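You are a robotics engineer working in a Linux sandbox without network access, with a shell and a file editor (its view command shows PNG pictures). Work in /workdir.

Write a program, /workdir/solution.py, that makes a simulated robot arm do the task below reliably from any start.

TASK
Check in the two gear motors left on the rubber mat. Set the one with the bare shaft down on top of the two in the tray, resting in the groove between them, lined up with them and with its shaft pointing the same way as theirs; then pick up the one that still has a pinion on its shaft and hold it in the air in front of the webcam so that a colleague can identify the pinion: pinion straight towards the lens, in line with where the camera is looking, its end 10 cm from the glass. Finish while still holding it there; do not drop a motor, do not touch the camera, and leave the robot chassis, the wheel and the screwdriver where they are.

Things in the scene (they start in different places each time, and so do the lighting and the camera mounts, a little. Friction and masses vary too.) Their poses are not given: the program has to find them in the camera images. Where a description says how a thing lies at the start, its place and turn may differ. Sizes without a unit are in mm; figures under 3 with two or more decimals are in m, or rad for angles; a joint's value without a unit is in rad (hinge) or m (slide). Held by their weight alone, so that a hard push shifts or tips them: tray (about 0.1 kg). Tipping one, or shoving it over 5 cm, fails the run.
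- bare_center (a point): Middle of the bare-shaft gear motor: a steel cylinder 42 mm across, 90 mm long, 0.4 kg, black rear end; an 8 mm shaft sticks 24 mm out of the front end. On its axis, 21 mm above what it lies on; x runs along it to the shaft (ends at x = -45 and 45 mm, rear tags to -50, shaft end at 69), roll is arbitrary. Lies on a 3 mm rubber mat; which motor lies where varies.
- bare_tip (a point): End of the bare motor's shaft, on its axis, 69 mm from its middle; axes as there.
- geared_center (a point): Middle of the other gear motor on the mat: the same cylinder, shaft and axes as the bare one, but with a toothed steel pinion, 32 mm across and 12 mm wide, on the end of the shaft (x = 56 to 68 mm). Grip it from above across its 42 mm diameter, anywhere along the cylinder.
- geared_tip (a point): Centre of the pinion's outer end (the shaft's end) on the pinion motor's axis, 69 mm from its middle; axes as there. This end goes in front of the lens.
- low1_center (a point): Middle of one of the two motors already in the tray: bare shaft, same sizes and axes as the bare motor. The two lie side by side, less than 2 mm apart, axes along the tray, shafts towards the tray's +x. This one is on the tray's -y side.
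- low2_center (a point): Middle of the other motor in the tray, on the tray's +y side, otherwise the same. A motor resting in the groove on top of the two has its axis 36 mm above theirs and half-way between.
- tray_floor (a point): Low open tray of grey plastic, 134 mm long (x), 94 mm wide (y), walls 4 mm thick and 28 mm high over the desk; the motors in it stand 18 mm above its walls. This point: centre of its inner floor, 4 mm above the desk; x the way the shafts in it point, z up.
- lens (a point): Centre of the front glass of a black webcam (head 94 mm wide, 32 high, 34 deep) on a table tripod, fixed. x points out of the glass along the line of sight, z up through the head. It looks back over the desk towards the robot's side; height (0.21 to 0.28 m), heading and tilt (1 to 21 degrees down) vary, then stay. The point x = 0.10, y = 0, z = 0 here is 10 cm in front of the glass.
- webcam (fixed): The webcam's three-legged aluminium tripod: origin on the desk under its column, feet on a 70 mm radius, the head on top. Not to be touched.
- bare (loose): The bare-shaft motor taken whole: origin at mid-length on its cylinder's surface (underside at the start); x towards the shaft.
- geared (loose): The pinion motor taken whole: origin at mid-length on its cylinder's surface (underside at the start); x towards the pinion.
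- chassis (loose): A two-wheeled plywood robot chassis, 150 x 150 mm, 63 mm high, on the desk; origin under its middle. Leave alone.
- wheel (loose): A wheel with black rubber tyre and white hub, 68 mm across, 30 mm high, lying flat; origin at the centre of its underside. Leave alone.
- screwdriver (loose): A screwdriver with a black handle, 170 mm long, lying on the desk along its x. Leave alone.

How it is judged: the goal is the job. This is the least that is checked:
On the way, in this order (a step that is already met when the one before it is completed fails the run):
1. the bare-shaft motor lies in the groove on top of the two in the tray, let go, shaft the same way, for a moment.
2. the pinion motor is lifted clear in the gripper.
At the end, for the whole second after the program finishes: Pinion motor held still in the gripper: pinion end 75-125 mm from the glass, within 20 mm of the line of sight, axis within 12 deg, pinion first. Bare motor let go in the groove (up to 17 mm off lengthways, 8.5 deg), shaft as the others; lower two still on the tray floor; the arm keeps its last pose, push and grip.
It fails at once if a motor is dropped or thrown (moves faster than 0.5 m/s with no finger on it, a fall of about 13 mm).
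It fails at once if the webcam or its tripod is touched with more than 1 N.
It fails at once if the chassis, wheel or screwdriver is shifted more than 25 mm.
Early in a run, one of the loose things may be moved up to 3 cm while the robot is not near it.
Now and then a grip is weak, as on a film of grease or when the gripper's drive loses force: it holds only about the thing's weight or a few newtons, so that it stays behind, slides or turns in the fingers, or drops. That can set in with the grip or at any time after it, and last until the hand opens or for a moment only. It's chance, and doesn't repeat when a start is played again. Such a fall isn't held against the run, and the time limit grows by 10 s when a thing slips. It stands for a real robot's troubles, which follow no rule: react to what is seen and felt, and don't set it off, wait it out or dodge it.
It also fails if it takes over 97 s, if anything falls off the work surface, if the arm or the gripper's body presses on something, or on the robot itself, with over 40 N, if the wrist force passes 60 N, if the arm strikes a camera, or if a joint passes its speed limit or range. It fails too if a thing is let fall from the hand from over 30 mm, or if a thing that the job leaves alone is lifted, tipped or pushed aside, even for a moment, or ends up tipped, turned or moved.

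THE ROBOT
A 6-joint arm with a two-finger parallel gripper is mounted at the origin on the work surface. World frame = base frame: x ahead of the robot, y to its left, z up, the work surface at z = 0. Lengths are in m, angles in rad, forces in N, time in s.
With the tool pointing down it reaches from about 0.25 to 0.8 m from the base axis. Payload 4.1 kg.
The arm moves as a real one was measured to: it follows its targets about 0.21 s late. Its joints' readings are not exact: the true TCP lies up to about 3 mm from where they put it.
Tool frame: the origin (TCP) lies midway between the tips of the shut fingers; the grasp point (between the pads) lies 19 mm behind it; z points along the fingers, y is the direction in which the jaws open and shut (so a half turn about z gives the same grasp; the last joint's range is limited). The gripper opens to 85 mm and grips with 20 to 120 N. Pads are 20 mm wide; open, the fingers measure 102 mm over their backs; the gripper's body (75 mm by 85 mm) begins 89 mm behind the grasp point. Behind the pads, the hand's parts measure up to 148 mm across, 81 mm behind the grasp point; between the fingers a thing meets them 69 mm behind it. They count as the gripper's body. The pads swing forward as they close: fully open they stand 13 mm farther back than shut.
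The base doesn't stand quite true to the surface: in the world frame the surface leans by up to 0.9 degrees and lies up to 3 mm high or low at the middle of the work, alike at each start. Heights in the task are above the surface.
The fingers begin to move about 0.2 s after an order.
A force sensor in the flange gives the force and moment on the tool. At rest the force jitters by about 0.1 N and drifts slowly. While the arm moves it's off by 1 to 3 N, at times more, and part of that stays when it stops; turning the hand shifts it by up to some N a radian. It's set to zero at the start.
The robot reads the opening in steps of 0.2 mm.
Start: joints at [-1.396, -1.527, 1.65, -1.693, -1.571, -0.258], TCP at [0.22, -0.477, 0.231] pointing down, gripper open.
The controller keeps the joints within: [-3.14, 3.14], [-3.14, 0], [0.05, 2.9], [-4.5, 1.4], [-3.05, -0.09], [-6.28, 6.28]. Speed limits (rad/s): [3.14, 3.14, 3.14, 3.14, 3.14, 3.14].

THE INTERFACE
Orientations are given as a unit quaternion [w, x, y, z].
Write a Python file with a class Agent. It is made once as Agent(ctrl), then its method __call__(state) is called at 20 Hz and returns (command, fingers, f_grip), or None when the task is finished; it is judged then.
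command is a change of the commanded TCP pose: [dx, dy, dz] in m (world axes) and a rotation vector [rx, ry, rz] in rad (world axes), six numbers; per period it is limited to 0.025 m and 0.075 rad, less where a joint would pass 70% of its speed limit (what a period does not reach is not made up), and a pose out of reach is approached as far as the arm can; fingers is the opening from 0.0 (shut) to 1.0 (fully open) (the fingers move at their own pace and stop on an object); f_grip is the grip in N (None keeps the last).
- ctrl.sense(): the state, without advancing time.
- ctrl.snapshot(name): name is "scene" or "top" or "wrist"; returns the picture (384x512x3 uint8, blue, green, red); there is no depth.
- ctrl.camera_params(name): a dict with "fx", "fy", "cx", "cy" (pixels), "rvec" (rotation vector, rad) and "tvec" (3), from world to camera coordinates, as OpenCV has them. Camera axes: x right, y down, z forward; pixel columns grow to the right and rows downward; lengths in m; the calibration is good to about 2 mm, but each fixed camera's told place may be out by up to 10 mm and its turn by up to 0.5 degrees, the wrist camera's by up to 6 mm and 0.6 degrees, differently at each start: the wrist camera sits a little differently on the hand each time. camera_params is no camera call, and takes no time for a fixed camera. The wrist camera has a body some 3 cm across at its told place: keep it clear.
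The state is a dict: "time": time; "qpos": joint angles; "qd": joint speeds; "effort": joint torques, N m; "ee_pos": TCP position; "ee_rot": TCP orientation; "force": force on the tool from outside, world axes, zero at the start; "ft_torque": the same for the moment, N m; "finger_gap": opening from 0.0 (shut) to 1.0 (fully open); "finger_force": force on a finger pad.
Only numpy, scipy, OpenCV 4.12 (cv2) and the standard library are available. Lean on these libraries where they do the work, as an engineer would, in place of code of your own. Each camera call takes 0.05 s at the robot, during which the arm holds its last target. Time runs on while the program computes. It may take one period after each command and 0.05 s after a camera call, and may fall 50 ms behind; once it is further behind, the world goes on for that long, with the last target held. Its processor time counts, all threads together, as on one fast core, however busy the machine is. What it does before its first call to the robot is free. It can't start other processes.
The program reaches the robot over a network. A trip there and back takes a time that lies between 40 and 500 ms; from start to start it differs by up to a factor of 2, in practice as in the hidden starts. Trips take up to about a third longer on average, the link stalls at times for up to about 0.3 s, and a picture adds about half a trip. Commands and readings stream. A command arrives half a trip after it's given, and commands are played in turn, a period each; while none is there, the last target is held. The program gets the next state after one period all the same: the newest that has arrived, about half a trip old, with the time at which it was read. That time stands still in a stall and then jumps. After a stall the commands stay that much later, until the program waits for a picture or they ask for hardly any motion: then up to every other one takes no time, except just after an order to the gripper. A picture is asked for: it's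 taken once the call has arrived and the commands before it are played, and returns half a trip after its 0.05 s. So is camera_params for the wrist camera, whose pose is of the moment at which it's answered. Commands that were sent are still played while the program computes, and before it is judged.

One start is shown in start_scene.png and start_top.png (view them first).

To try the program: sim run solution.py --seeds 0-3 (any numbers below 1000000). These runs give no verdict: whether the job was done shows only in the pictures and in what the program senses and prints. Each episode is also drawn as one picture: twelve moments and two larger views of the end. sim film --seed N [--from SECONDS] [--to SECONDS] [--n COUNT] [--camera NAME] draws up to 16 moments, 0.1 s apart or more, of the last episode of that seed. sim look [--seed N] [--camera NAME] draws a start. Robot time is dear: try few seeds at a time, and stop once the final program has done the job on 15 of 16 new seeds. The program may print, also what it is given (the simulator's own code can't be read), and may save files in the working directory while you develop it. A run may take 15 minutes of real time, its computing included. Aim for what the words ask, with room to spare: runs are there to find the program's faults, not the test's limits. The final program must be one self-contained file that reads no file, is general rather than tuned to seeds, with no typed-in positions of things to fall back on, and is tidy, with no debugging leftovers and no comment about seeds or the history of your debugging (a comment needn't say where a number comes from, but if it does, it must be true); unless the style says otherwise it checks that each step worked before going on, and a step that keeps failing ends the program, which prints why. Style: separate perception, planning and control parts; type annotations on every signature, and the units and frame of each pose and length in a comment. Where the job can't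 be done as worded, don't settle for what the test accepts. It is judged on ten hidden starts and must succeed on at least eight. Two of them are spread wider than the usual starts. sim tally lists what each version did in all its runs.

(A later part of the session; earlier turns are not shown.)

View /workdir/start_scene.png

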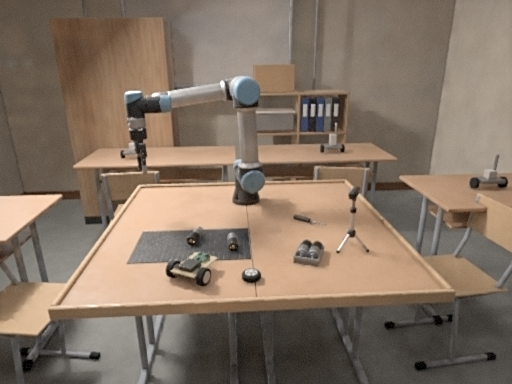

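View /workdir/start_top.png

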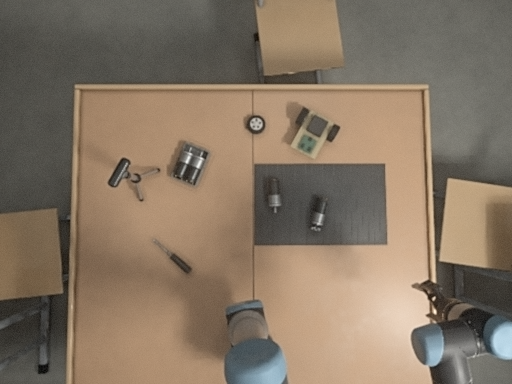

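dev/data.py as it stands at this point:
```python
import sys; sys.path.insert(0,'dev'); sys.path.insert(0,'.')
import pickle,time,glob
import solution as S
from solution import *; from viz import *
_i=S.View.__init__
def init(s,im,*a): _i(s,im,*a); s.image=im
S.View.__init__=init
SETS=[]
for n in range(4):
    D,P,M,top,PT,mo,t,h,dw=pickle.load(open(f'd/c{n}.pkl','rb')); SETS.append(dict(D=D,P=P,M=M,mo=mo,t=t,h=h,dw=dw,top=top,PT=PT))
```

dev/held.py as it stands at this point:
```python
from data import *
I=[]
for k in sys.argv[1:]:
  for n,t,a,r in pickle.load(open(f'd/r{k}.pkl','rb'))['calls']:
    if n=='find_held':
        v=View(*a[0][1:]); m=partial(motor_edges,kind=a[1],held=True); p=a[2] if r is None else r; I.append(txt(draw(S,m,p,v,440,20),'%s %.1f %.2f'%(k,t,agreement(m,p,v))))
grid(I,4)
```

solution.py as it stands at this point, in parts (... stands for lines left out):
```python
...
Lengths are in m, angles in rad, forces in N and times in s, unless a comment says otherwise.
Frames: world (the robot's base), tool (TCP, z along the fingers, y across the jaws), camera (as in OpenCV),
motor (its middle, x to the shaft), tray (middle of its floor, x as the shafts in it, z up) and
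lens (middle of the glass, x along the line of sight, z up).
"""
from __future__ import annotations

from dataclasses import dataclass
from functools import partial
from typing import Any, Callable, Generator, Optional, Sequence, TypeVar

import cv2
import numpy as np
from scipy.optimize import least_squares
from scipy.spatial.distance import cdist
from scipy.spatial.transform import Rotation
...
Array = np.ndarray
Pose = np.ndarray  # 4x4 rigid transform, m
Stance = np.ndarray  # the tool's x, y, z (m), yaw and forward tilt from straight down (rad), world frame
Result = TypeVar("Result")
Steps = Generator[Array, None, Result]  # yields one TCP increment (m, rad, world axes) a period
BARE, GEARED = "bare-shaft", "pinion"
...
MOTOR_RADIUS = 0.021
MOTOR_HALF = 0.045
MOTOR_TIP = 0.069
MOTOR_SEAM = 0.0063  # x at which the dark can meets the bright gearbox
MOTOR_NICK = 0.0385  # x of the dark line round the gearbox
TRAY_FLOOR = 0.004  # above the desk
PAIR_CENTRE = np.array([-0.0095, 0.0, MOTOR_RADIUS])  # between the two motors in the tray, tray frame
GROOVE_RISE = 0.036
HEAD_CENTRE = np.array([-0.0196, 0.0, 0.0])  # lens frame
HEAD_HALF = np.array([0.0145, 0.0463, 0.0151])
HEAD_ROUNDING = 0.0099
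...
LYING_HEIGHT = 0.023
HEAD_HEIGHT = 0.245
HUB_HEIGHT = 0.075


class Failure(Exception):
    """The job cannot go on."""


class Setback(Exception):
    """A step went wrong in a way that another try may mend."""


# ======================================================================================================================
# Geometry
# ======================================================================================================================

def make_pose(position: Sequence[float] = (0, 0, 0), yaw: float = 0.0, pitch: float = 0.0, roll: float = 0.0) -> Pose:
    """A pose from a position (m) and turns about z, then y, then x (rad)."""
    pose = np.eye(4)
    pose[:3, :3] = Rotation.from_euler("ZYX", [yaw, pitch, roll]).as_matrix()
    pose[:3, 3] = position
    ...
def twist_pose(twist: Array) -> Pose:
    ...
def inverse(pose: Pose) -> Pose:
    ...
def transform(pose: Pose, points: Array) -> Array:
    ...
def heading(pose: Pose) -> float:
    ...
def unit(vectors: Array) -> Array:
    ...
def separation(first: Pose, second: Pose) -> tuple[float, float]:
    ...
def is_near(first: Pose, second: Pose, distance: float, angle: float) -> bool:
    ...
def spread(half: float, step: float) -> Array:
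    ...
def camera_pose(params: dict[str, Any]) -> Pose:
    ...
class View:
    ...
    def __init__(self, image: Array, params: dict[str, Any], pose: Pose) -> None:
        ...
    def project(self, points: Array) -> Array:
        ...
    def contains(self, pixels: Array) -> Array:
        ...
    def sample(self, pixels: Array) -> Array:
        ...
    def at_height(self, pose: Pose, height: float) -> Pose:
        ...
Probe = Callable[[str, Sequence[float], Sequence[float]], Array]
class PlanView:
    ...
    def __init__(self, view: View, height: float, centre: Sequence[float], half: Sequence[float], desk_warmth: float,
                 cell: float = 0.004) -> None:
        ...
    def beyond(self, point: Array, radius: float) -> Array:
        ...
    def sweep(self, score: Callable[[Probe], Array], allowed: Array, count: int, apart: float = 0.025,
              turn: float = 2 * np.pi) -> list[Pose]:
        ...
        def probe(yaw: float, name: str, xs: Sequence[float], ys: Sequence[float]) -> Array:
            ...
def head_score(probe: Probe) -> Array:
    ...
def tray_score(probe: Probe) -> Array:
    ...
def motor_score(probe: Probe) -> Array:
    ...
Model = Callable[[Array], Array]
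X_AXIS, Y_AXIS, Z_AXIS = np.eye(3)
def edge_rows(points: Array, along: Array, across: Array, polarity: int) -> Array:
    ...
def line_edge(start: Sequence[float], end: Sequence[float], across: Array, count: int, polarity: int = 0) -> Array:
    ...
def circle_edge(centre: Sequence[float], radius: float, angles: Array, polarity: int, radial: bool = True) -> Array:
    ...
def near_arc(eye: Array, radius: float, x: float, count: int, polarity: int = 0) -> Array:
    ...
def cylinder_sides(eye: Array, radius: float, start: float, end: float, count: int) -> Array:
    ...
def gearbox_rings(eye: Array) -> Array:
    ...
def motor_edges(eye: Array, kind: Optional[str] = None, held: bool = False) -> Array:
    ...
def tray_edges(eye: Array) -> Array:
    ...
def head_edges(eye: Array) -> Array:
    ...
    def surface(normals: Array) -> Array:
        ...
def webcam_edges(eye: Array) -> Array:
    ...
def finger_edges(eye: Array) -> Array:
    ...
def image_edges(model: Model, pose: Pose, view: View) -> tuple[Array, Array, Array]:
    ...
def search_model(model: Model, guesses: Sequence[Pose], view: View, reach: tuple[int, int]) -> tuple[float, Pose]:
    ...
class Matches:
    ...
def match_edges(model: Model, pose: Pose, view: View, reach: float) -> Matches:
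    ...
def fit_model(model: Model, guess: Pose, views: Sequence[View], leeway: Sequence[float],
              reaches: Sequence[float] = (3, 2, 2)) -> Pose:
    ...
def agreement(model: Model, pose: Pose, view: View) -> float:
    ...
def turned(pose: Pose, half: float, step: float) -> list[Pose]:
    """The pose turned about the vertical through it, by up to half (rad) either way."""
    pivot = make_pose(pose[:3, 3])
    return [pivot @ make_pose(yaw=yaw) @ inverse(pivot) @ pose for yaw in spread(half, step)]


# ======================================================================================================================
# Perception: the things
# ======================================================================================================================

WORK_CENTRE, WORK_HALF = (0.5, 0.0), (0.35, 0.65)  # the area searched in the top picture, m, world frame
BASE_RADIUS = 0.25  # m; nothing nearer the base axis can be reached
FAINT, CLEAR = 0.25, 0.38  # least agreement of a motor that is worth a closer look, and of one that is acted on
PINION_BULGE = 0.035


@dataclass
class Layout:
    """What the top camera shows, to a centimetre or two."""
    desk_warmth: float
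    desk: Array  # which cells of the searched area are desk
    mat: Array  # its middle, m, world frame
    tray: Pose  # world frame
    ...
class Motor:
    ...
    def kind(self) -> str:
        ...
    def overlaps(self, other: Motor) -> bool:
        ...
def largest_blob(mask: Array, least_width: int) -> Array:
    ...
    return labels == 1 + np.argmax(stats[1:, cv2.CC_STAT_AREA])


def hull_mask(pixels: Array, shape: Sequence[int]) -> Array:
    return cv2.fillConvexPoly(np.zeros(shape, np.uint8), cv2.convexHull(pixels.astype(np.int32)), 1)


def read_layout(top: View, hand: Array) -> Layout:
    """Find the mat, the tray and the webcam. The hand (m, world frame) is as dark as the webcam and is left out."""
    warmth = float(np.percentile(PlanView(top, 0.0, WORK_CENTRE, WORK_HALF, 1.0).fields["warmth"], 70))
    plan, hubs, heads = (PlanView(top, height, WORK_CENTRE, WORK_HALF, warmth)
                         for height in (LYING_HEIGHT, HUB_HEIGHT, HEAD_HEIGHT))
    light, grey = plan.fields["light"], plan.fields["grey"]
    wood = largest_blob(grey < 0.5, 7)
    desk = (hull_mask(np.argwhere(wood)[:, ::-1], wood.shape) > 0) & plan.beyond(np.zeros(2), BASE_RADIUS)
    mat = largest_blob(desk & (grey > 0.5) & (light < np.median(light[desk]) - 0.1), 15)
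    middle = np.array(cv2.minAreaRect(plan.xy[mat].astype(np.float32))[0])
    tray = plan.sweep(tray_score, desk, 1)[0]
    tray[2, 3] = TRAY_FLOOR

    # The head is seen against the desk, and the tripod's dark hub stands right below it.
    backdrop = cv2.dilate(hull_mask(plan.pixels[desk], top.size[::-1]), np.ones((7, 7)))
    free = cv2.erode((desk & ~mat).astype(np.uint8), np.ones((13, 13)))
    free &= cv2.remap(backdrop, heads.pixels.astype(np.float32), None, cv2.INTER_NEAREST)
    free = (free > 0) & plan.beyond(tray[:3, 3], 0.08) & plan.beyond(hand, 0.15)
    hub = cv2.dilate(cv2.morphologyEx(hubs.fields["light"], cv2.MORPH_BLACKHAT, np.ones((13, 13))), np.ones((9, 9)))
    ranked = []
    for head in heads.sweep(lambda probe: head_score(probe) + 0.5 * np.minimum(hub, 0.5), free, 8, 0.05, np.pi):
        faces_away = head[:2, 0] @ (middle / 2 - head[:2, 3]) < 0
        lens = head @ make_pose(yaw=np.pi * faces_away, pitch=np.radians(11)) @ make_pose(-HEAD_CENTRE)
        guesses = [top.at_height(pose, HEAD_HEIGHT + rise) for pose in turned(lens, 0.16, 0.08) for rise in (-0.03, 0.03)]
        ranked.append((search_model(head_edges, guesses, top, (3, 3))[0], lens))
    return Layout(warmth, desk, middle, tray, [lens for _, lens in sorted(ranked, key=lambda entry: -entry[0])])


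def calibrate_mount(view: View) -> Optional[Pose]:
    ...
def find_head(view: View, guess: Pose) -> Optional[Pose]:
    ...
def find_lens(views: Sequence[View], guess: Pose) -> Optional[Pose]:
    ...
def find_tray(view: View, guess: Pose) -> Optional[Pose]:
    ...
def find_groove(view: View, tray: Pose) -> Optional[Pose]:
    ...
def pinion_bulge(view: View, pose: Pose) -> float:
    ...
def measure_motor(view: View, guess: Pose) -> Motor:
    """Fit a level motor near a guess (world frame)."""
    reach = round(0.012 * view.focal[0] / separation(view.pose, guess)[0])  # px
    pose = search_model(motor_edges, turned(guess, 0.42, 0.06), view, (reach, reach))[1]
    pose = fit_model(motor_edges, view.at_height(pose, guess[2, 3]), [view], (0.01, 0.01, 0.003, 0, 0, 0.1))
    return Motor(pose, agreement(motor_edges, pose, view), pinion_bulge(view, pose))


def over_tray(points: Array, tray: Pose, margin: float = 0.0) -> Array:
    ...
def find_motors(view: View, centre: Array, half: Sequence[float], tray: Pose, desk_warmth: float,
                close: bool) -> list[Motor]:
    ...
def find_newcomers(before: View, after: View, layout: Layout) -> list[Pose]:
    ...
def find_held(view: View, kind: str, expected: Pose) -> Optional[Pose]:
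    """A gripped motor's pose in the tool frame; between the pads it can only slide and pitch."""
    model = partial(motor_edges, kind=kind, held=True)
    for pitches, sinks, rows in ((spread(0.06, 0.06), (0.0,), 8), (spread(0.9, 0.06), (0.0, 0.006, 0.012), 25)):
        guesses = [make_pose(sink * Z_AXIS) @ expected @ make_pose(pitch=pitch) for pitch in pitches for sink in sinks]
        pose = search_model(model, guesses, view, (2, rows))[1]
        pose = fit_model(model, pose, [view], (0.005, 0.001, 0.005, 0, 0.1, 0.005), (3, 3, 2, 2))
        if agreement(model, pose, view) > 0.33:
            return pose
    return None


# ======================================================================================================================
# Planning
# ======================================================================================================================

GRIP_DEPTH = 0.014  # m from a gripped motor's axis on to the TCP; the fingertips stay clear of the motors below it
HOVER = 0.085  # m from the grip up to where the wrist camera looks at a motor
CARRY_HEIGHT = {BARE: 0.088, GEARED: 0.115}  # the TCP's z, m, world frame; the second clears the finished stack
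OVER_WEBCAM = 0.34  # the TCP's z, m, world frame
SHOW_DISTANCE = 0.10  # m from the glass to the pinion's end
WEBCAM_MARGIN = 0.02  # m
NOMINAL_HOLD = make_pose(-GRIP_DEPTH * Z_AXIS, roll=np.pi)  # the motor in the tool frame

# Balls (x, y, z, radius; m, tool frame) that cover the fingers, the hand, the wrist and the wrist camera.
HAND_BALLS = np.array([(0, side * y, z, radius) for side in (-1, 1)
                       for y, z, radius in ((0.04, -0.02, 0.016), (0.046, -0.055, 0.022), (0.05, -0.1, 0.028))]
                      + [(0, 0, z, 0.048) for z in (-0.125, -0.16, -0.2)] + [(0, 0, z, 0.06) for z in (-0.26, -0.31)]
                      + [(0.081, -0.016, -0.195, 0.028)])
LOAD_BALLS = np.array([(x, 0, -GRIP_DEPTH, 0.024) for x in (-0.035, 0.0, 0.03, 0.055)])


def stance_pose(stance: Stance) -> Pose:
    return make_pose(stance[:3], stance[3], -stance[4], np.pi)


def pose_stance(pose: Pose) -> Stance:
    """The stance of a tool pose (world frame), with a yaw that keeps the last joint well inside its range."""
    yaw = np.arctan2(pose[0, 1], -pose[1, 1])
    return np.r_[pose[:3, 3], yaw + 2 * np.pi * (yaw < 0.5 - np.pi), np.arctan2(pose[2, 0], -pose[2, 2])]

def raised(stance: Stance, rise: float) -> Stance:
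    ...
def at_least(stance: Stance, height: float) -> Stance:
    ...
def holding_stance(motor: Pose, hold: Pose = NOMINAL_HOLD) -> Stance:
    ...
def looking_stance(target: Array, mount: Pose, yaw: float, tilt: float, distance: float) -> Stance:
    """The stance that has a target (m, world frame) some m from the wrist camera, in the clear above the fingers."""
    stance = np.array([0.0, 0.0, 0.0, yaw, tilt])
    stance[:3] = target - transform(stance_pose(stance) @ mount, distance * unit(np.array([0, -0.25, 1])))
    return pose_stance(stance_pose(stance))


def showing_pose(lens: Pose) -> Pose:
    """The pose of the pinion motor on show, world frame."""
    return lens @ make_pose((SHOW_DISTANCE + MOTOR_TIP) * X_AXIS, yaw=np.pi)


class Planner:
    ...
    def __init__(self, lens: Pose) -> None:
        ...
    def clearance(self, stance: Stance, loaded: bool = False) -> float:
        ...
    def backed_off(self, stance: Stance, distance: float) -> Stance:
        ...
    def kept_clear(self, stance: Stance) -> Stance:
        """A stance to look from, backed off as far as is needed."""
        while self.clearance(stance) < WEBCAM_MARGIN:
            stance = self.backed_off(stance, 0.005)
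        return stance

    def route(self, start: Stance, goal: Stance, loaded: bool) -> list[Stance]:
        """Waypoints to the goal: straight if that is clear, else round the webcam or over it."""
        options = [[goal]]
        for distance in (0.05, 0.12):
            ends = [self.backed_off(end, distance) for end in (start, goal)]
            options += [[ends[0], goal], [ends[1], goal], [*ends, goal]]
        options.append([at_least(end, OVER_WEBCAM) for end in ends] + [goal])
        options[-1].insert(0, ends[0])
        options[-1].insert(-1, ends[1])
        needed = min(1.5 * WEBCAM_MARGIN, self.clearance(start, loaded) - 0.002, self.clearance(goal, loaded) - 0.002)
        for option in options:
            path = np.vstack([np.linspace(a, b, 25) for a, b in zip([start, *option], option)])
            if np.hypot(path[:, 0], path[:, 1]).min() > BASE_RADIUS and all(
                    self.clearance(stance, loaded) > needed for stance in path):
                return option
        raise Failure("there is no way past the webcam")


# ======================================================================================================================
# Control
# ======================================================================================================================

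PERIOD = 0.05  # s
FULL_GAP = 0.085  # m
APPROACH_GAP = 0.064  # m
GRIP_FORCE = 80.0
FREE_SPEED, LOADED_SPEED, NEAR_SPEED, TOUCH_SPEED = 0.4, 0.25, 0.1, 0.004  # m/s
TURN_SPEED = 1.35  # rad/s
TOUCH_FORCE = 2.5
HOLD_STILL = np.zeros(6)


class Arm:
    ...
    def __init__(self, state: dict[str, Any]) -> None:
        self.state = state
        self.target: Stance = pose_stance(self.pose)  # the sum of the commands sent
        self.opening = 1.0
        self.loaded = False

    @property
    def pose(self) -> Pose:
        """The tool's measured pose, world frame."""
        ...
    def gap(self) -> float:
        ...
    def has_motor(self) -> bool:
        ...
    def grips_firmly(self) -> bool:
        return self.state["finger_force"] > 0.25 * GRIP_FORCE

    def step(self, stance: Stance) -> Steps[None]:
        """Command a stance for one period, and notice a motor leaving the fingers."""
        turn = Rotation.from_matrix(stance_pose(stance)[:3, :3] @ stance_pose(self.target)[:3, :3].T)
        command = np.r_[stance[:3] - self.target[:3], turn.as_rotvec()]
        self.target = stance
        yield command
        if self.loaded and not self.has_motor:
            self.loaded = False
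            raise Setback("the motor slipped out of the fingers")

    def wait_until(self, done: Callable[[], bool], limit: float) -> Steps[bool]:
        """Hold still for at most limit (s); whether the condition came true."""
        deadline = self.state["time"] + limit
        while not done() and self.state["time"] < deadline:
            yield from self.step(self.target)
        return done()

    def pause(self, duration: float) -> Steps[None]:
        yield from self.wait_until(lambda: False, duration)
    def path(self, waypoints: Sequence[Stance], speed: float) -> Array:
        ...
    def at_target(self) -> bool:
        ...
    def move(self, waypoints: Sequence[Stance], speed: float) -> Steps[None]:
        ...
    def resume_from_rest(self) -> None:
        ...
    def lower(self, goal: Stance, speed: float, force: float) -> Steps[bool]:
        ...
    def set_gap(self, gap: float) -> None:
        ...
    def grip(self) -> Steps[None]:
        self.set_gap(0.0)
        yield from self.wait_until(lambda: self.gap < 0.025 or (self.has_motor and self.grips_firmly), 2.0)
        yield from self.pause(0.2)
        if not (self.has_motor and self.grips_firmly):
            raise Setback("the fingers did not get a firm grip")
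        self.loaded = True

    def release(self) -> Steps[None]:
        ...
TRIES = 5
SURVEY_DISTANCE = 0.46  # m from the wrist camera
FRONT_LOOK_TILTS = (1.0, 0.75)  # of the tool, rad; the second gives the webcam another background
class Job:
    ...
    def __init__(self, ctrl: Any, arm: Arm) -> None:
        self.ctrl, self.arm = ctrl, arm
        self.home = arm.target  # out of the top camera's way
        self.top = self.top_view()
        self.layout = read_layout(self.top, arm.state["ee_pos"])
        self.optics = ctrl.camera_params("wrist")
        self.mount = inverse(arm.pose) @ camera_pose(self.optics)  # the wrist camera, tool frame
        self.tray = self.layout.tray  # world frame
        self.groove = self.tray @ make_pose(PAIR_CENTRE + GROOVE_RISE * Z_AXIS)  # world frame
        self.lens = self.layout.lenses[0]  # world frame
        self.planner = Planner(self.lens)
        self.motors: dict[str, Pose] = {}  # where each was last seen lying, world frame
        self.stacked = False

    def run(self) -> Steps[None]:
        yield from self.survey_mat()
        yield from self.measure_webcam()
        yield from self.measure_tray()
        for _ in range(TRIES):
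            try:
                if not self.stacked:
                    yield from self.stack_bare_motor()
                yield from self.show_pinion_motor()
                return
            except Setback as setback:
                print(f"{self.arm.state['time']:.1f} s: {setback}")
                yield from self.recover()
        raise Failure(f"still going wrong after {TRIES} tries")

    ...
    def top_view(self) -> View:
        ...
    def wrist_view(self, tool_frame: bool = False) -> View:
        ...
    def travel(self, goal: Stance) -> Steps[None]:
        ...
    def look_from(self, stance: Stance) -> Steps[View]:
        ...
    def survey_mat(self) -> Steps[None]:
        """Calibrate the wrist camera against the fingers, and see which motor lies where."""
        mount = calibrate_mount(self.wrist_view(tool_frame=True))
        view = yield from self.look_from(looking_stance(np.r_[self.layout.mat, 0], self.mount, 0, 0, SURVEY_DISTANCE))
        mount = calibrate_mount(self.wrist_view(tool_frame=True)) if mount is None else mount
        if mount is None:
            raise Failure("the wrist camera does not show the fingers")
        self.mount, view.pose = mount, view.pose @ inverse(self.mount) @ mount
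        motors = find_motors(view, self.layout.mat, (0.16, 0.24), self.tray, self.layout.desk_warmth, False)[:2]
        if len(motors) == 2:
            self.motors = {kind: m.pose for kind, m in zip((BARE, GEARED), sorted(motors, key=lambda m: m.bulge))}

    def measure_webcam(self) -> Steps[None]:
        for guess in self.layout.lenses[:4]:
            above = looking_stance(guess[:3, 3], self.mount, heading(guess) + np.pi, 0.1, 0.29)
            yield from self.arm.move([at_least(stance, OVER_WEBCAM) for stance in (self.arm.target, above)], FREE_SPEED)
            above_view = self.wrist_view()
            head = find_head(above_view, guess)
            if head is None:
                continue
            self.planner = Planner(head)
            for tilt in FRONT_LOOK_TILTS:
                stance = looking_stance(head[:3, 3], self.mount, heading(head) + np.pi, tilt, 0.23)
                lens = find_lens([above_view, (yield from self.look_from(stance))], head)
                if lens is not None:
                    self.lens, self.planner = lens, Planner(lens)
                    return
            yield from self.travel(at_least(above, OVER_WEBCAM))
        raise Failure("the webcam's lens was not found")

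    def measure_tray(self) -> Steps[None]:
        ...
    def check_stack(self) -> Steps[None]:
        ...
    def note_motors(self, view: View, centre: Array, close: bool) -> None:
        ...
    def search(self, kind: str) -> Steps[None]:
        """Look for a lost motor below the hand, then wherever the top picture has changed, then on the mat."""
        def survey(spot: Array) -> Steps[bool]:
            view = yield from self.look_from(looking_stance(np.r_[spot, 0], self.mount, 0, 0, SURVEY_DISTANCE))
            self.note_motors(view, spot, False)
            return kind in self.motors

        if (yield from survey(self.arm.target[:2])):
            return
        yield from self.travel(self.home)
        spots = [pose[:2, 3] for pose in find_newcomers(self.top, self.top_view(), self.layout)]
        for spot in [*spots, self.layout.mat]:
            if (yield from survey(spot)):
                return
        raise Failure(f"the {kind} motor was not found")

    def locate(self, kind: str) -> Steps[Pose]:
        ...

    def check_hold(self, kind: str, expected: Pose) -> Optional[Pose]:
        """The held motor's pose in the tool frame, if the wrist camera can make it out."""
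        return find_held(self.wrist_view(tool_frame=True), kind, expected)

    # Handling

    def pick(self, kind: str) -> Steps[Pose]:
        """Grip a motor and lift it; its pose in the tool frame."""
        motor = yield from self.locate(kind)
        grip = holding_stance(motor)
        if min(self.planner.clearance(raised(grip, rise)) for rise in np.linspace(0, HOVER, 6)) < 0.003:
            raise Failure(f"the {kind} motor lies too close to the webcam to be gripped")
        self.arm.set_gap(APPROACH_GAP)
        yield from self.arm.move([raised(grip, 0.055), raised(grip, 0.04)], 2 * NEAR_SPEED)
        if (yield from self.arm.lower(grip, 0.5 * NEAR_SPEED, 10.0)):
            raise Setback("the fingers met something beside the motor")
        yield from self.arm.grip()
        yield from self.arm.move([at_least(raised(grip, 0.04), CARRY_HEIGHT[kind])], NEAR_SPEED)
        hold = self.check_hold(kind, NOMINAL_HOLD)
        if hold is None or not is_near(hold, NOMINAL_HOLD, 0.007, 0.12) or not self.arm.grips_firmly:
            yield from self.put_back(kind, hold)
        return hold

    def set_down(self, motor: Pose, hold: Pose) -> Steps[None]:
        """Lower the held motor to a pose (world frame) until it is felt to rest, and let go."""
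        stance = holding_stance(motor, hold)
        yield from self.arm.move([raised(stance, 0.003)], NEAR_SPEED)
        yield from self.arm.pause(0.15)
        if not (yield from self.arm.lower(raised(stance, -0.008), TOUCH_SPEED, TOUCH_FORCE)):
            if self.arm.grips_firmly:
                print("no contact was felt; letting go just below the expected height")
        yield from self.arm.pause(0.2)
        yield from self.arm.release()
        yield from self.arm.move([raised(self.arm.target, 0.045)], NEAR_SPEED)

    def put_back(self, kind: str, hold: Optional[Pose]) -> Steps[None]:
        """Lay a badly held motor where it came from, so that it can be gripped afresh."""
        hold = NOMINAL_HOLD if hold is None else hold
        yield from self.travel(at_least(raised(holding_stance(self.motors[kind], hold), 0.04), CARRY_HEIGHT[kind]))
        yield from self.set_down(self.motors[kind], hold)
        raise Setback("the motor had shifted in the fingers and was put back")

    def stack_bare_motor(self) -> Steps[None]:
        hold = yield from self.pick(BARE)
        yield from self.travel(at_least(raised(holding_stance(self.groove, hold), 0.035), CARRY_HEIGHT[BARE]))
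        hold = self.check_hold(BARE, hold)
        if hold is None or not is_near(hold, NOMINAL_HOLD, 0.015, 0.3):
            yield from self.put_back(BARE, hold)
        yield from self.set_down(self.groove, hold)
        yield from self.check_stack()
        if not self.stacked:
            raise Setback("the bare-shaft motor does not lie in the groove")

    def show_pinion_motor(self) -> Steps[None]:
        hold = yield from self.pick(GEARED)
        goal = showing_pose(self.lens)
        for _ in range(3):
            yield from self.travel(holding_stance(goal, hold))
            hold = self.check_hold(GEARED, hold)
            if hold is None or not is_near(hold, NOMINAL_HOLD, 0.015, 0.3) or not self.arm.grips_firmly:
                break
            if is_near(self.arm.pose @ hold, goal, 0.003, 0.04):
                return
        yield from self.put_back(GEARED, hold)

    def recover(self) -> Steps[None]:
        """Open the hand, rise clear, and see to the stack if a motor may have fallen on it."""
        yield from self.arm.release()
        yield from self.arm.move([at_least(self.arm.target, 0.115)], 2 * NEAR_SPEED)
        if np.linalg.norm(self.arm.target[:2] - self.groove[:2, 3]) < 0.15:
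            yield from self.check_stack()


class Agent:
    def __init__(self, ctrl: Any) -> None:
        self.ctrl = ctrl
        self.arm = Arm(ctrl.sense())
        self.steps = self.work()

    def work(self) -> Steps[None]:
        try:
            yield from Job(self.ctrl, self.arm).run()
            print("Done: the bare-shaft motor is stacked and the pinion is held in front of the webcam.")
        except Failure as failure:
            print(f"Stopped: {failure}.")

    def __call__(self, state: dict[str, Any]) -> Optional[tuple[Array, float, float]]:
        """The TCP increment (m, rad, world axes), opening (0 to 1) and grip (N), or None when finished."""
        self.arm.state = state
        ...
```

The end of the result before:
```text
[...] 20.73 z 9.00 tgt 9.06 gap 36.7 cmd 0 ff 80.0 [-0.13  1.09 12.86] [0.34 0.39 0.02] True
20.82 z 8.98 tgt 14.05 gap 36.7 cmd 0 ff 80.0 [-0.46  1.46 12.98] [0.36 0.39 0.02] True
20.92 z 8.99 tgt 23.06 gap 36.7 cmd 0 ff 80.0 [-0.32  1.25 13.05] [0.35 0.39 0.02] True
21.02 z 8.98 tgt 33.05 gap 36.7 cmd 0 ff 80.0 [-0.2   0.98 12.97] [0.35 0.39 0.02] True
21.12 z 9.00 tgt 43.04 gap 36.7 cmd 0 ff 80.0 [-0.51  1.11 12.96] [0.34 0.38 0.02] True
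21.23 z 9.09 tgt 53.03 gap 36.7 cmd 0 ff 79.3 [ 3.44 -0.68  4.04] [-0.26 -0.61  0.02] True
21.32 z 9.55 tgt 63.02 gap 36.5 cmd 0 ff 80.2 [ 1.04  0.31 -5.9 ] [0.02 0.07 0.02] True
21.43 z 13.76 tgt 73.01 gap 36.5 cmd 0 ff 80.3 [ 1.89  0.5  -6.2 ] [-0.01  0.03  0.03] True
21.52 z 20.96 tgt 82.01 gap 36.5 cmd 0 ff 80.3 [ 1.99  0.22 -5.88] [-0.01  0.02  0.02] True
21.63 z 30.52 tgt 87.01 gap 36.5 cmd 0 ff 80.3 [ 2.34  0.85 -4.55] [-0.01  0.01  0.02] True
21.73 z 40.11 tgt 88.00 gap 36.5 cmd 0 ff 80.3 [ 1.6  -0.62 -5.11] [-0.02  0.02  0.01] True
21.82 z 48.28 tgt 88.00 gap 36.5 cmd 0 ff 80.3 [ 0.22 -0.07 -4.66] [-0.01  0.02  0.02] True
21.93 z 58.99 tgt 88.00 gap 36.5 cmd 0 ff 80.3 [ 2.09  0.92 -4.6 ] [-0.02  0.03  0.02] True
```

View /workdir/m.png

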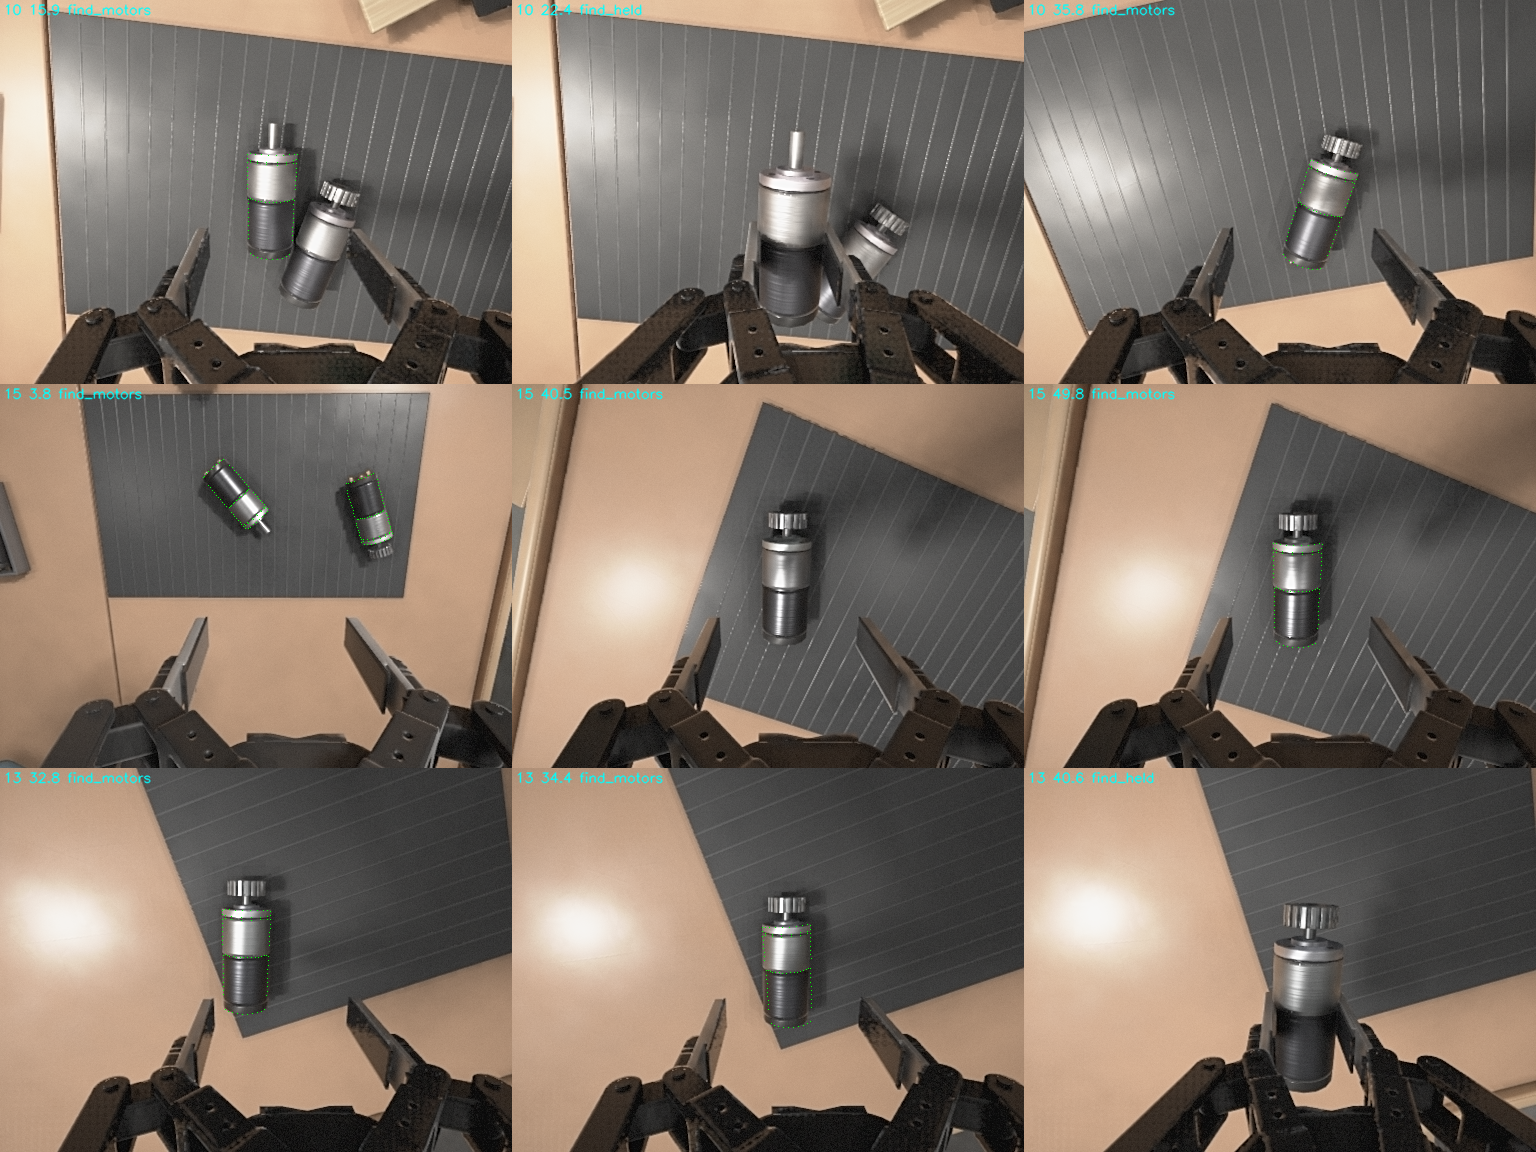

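```bash
cd /workdir; cat > dev/t14.py <<'E'
from data import *
for n,t,a,r in pickle.load(open('d/r15.pkl','rb'))['calls']:
    if n=='find_motors' and 40<t<41 or n=='find_motors' and t>49:
        v=View(*a[0][1:]); pl=PlanView(v,LYING_HEIGHT,a[1][:2],a[2],a[4]); print(t,a[4])
        for g in pl.sweep(motor_score,pl.seen,6):
            m=measure_motor(v,g); print(g[:2,3],round(heading(g),2),m.pose[:3,3],round(heading(m.pose),2),round(m.agreement,2))
        grid([cv2.resize(np.clip(x,0,255).astype('u1'),(400,400)) for x in(pl.fields['grey']*255,(pl.fields['light']-3.5)*120)],2)
E
python3 dev/t14.py
```

```text
40.4833 0.3762660026550293
[ 0.4453 -0.4125] 0.17 [ 0.4548 -0.4179  0.0247] 0.37 0.25
[ 0.4893 -0.3885] -2.44 [ 0.4919 -0.3922  0.0215] -2.7 0.32
[ 0.4333 -0.3845] 1.05 [ 0.4307 -0.3902  0.0226] 1.46 0.09
[ 0.4533 -0.4365] 0.35 [ 0.4511 -0.4301  0.0239] 0.29 0.14
[ 0.5293 -0.3685] 0.17 [ 0.5254 -0.3772  0.0207] 0.41 0.15
[ 0.4173 -0.4205] -1.75 [ 0.4114 -0.4277  0.0249] -1.6 0.19
49.75 0.3762660026550293
[ 0.4442 -0.4119] 0.17 [ 0.4477 -0.4201  0.0238] 0.36 0.29
[ 0.4922 -0.3919] -2.44 [ 0.4961 -0.4018  0.0212] -2.79 0.59
[ 0.4162 -0.4239] -2.09 [ 0.411  -0.4275  0.0243] -1.62 0.2
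[ 0.4322 -0.3839] 1.05 [ 0.4348 -0.3906  0.0236] 1.44 0.08
[ 0.4522 -0.4359] 0.35 [ 0.4496 -0.4247  0.0231] 0.3 0.16
[ 0.4962 -0.4679] -1.22 [ 0.4876 -0.467   0.0227] -1.56 0.15
```

```bash
cd /workdir; python3 - <<'E'
s=open('solution.py').read()
def R(a,b):
    global s
    assert s.count(a)==1,a
    s=s.replace(a,b)
def B(a,b,new):
    global s
    i=s.index(a); j=s.index(b,i); s=s[:i]+new+s[j:]
R('''    pose = search_model(motor_edges, turned(guess, 0.42, 0.06), view, (reach, reach))[1]
''','''    score, pose = search_model(motor_edges, turned(guess, 0.42, 0.06), view, (reach, reach))
    if score > 0.15:  # a highlight on one side can put the guess out by more than one search covers
        pose = search_model(motor_edges, turned(view.at_height(pose, guess[2, 3]), 0.2, 0.02), view, (reach, reach))[1]
''')
R('''class Setback(Exception):
    """A step went wrong in a way that another try may mend."""
''','''class Setback(Exception):
    """A step went wrong in a way that another try may mend."""


class WeakGrip(Exception):
    """The motor is still in the fingers, but they have lost their force."""
''')
R('''NOMINAL_HOLD = make_pose(-GRIP_DEPTH * Z_AXIS, roll=np.pi)  # the motor in the tool frame
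''','''NOMINAL_HOLD = make_pose(-GRIP_DEPTH * Z_AXIS, roll=np.pi)  # the motor in the tool frame
APPROACH_GAP = 0.06  # m
FINGER_ROOM = 0.005  # m wanted between a fingertip and its neighbours
''')
R("APPROACH_GAP = 0.064  # m\n","")
R('''def showing_pose(''','''def within_reach(stance: Stance) -> Stance:
    """The stance, moved along its radius if need be, so that the arm is neither stretched nor folded."""
    outward = np.r_[unit(stance[:2]), 0, 0, 0]
    stance = stance + outward * max(BASE_RADIUS + 0.03 - np.linalg.norm(stance[:2]), 0)
    while True:
        wrist = transform(stance_pose(stance), -0.308 * Z_AXIS)  # m, world frame
        if np.hypot(np.linalg.norm(wrist[:2]) - 0.11, wrist[2] - 0.163) < 0.78:  # m from the shoulder
            return stance
        stance = stance - 0.005 * outward


@dataclass
class Grip:
    hold: Pose  # the motor in the tool frame
    gap: float  # the opening to come down with, m
    room: float  # from the fingertips to the nearest neighbour, m


def choose_grip(motor: Pose, neighbours: Sequence[Pose], tray: Pose) -> Grip:
    """Grip near the middle, but where the fingertips miss other motors and the tray. Poses: world frame."""
    outline = [np.full((1, 2), 10.0)]  # x and y of the neighbours' outlines, m, world frame
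    for other in neighbours:
        if other[2, 3] > motor[2, 3] - MOTOR_RADIUS:
            outline.append(transform(other, MOTOR_FOOTPRINT)[:, :2])
    if not over_tray(motor[:2, 3], tray):
        outline.append(transform(tray, TRAY_FOOTPRINT)[:, :2])
    local = (np.vstack(outline) - motor[:2, 3]) @ motor[:2, :2]
    grips = []
    for shift in spread(0.024, 0.004):
        for gap in (APPROACH_GAP, APPROACH_GAP - 0.008):
            beyond = np.c_[np.abs(local[:, 0] - shift) - 0.011, np.abs(local[:, 1]) - gap / 2 - 0.009]
            room = np.where(beyond.max(axis=1) > 0, np.linalg.norm(np.maximum(beyond, 0), axis=1), beyond[:, 1]).min()
            grips.append(Grip(make_pose(-shift * X_AXIS) @ NOMINAL_HOLD, gap, float(room)))
    return max(grips, key=lambda grip: min(grip.room, FINGER_ROOM) - 0.1 * abs(grip.hold[0, 3]) + 0.05 * grip.gap)


def showing_pose(''')
R('''for x in (-0.035, 0.0, 0.03, 0.055)])
''','''for x in (-0.035, 0.0, 0.03, 0.055)])
# Points (m, each in its own frame) that cover what a motor and the tray take up of the desk.
MOTOR_FOOTPRINT = np.array([(x, y * (1 if x < MOTOR_HALF else 0.76), 0)
                            for x in np.linspace(-0.05, MOTOR_TIP, 40) for y in spread(MOTOR_RADIUS, 0.007)])
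TRAY_FOOTPRINT = np.array([(x, y, 0) for x in spread(0.067, 0.004) for y in spread(0.047, 0.004)])
''')
R('''        """A stance to look from, backed off as far as is needed."""
''','''        """A stance to look from, moved as far as is needed to be in reach and clear of the webcam."""
        stance = within_reach(stance)
''')
B("        options.append([at_least(end","        needed =",'''        options.append([ends[0], *(at_least(end, OVER_WEBCAM) for end in ends), ends[1], goal])
''')
R("FREE_SPEED, LOADED_SPEED, NEAR_SPEED, TOUCH_SPEED = 0.4, 0.25, 0.1, 0.004  # m/s","FREE_SPEED, LOADED_SPEED, NEAR_SPEED, WARY_SPEED, TOUCH_SPEED = 0.4, 0.25, 0.1, 0.009, 0.004  # m/s")
R('''        self.loaded = False

    @property
    def pose''','''        self.loaded = False
        self.firm_at = 0.0  # when the grip last felt firm, s

    @property
    def pose''')
R('''            raise Setback("the motor slipped out of the fingers")
''','''            raise Setback("the motor slipped out of the fingers")
        if self.grips_firmly:
            self.firm_at = self.state["time"]

    def while_firm(self, action: Steps[None]) -> Steps[None]:
        """Carry out an action, but break it off if the grip goes weak and stays so."""
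        for command in action:
            yield command
            if not self.grips_firmly and self.state["time"] - self.firm_at > 0.4:
                raise WeakGrip
''')
R('self.state["finger_force"] > 0.25 * GRIP_FORCE','self.state["finger_force"] > 0.5 * GRIP_FORCE')
R('''        yield from self.wait_until(lambda: self.gap < 0.025 or (self.has_motor and self.grips_firmly), 2.0)''','''        yield from self.wait_until(lambda: self.gap < 0.025 or self.grips_firmly, 1.6)''')
R('''        self.stacked = False

''','''        self.stacked = False
        self.lost_at: Optional[Array] = None  # x and y of the hand at the last setback, m, world frame

''')
R('''        if len(motors) == 2:
            self.motors = {kind: m.pose for kind, m in zip((BARE, GEARED), sorted(motors, key=lambda m: m.bulge))}
''','''        motors.sort(key=lambda motor: motor.bulge)
        kinds = (BARE, GEARED) if len(motors) == 2 else [motor.kind for motor in motors]
        self.motors = {kind: motor.pose for kind, motor in zip(kinds, motors)}
''')
R('''            above = looking_stance(guess[:3, 3], self.mount, heading(guess) + np.pi, 0.1, 0.29)
            yield from self.arm.move([at_least(stance, OVER_WEBCAM) for stance in (self.arm.target, above)], FREE_SPEED)
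''','''            above = looking_stance(guess[:3, 3], self.mount, heading(guess) + np.pi, 0.2, 0.29)
            above = within_reach(at_least(above, OVER_WEBCAM))
            yield from self.arm.move([at_least(self.arm.target, OVER_WEBCAM), above], FREE_SPEED)
''')
R("yield from self.travel(at_least(above, OVER_WEBCAM))","yield from self.travel(above)")
R('''        """Look for a lost motor below the hand, then wherever the top picture has changed, then on the mat."""''','''        """Look for a motor where it was lost, then wherever the top picture has changed, then on the mat."""''')
R("survey(self.arm.target[:2])","survey(self.layout.mat if self.lost_at is None else self.lost_at)")
B("    def pick(","class Agent:",'''    def pick(self, kind: str) -> Steps[Pose]:
        """Grip a motor and lift it; its pose in the tool frame."""
        motor = yield from self.locate(kind)
        grip = choose_grip(motor, [pose for other, pose in self.motors.items() if other != kind], self.tray)
        stance = holding_stance(motor, grip.hold)
        if min(self.planner.clearance(raised(stance, rise)) for rise in np.linspace(0, HOVER, 6)) < 0:
            raise Failure(f"the {kind} motor lies too close to the webcam to be gripped")
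        self.arm.set_gap(grip.gap)
        yield from self.arm.move([raised(stance, 0.055), raised(stance, 0.036)], 2 * NEAR_SPEED)
        moved_off = np.any(np.abs(motor[:2, 3] - self.layout.mat) > self.layout.mat_half)
        speed = WARY_SPEED if grip.room < FINGER_ROOM / 2 or moved_off else NEAR_SPEED / 2
        if (yield from self.arm.lower(stance, speed, 8.0)):
            raise Setback("the fingers met something beside the motor")
        yield from self.arm.grip()
        yield from self.arm.move([at_least(raised(stance, 0.04), CARRY_HEIGHT[kind])], NEAR_SPEED)
        hold = self.check_hold(kind, grip.hold)
        if hold is None or not is_near(hold, grip.hold, 0.006, 0.12) or not self.arm.grips_firmly:
            yield from self.put_back(kind, grip.hold)
        return hold

    def set_down(self, motor: Pose, hold: Pose, doubt: float = 0.003) -> Steps[None]:
        """Lower the held motor to a pose (world frame), feeling for the last doubt (m) of the way, and let go."""
        stance = holding_stance(motor, hold)
        yield from self.arm.move([raised(stance, doubt)], NEAR_SPEED)
        yield from self.arm.pause(0.15)
        speed = TOUCH_SPEED if doubt < 0.01 else WARY_SPEED
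        if not (yield from self.arm.lower(raised(stance, -0.012), speed, TOUCH_FORCE)):
            raise Failure("the motor came to no rest where it was to be set down")
        yield from self.arm.pause(0.2)
        yield from self.arm.release()
        yield from self.arm.move([raised(self.arm.target, 0.045)], NEAR_SPEED)

    def put_back(self, kind: str, hold: Pose) -> Steps[None]:
        """Lay a motor, last seen held as given (tool frame), where it came from, so that it can be gripped afresh."""
        place = self.motors[kind]
        yield from self.travel(at_least(raised(holding_stance(place, hold), 0.055), CARRY_HEIGHT[kind]))
        seen = self.check_hold(kind, hold)
        if seen is None:
            yield from self.set_down(place, hold, 0.05)
        else:
            yield from self.set_down(place, seen)
        raise Setback("the motor was badly held and has been put back")

    def stack_bare_motor(self) -> Steps[None]:
        first = yield from self.pick(BARE)
        yield from self.travel(at_least(raised(holding_stance(self.groove, first), 0.035), CARRY_HEIGHT[BARE]))
        hold = self.check_hold(BARE, first)
        if hold is None or not is_near(hold, first, 0.015, 0.3):
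            yield from self.put_back(BARE, first)
        yield from self.set_down(self.groove, hold)
        yield from self.check_stack()
        if not self.stacked:
            raise Setback("the bare-shaft motor does not lie in the groove")

    def show_pinion_motor(self) -> Steps[None]:
        """Bring the pinion before the lens, until a picture shows that the motor has not shifted on the way."""
        hold = first = yield from self.pick(GEARED)
        goal = showing_pose(self.lens)
        with suppress(WeakGrip):
            for _ in range(3):
                yield from self.arm.while_firm(self.travel(holding_stance(goal, hold)))
                hold = self.check_hold(GEARED, hold)
                if hold is None or not is_near(hold, first, 0.009, 0.3):
                    break
                if is_near(self.arm.pose @ hold, goal, 0.003, 0.045) and self.arm.grips_firmly:
                    return
        yield from self.put_back(GEARED, first)

    def recover(self) -> Steps[None]:
        """Open the hand, rise clear, and see to the tray if a motor may have fallen on it."""
        self.lost_at = self.arm.state["ee_pos"][:2]
        yield from self.arm.release()
        yield from self.arm.move([at_least(self.arm.target, CARRY_HEIGHT[GEARED])], 2 * NEAR_SPEED)
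        if over_tray(self.lost_at, self.tray, 0.08):
            yield from self.check_stack()


''')
R("from dataclasses","from contextlib import suppress\nfrom dataclasses")
R("    mat: Array  # its middle, m, world frame\n","    mat: Array  # x and y of its middle, m, world frame\n    mat_half: Array  # half its extent along x and y, m\n")
R("    middle = np.array(cv2.minAreaRect(plan.xy[mat].astype(np.float32))[0])\n","    low, high = np.percentile(plan.xy[mat], (0.5, 99.5), axis=0)\n    middle = (low + high) / 2\n")
R("Layout(warmth, desk, middle, tray, [lens for _, lens in sorted(ranked, key=lambda entry: -entry[0])])","Layout(warmth, desk, middle, high - middle, tray, [lens for _, lens in ranked])")
R("    return Layout(","    ranked.sort(key=lambda entry: -entry[0])\n    return Layout(")
R("moved_off = np.any","off_mat = np.any"); R("or moved_off else","or off_mat else")
# a motor that slipped is no longer where it was picked up
R('''            except Setback as setback:
''','''            except Setback as setback:
''')
open('solution.py','w').write(s)
E
cat > dev/t15.py <<'E'
from data import *
H=[];TT=[]
for k in range(2,17):
  for n,t,a,r in pickle.load(open(f'd/r{k}.pkl','rb'))['calls']:
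    if n=='find_motors':
        t0=time.process_time(); ms=find_motors(View(*a[0][1:]),*a[1:]); TT.append(time.process_time()-t0)
        o=[round(m[2],2) for m in r]; w=[round(m.agreement,2) for m in ms]
        if len(o)!=len(w) or np.abs(np.subtract(o,w)).max()>.02: print(k,round(t),o,w,[round(m.bulge,3) for m in ms])
    if n=='find_held': H.append(agreement(partial(motor_edges,kind=a[1],held=True),r,View(*a[0][1:])))
    if n=='read_layout': l=read_layout(View(*a[0][1:]),a[1]); print(l.mat,l.mat_half)
print(np.sort(H)[:10],np.mean(TT),max(TT))
g=choose_grip(make_pose((.5118,-.2067,.021),.09),[make_pose((.4656,-.2536,.021),-.2)],make_pose((.5,.1,0))); print(g.hold[:3,3],g.gap,g.room)
E
python3 dev/t15.py
```

```text
[ 0.496  -0.2187] [0.1408 0.2267]
[ 0.506  -0.2427] [0.1388 0.2307]
[ 0.5141 -0.2327] [0.1388 0.2287]
[ 0.492  -0.2347] [0.1408 0.2267]
[ 0.502  -0.2448] [0.1428 0.2287]
[ 0.5141 -0.2127] [0.1388 0.2167]
7 3 [0.5, 0.42] [0.5, 0.49] [0.097, 0.0]
[ 0.508  -0.2287] [0.1408 0.2247]
[ 0.5    -0.2347] [0.1408 0.2307]
[ 0.502  -0.2187] [0.1388 0.2267]
10 16 [0.63] [0.62, 0.61] [0.008, 0.605]
[ 0.5141 -0.2307] [0.1388 0.2267]
[ 0.498  -0.2211] [0.1388 0.209 ]
[ 0.506  -0.2347] [0.1388 0.2267]
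13 34 [0.47] [0.59] [0.44]
[ 0.502  -0.2387] [0.1388 0.2267]
[ 0.504  -0.2427] [0.1368 0.2267]
15 40 [] [0.59] [0.549]
[ 0.5101 -0.2347] [0.1388 0.2267]
[0.4315 0.4338 0.436  0.4372 0.4383 0.4465 0.4481 0.4541 0.4548 0.4628] 0.9373278809272728 1.7387476150000012
[-0.016  0.    -0.014] 0.052 0.006498114741861348
```

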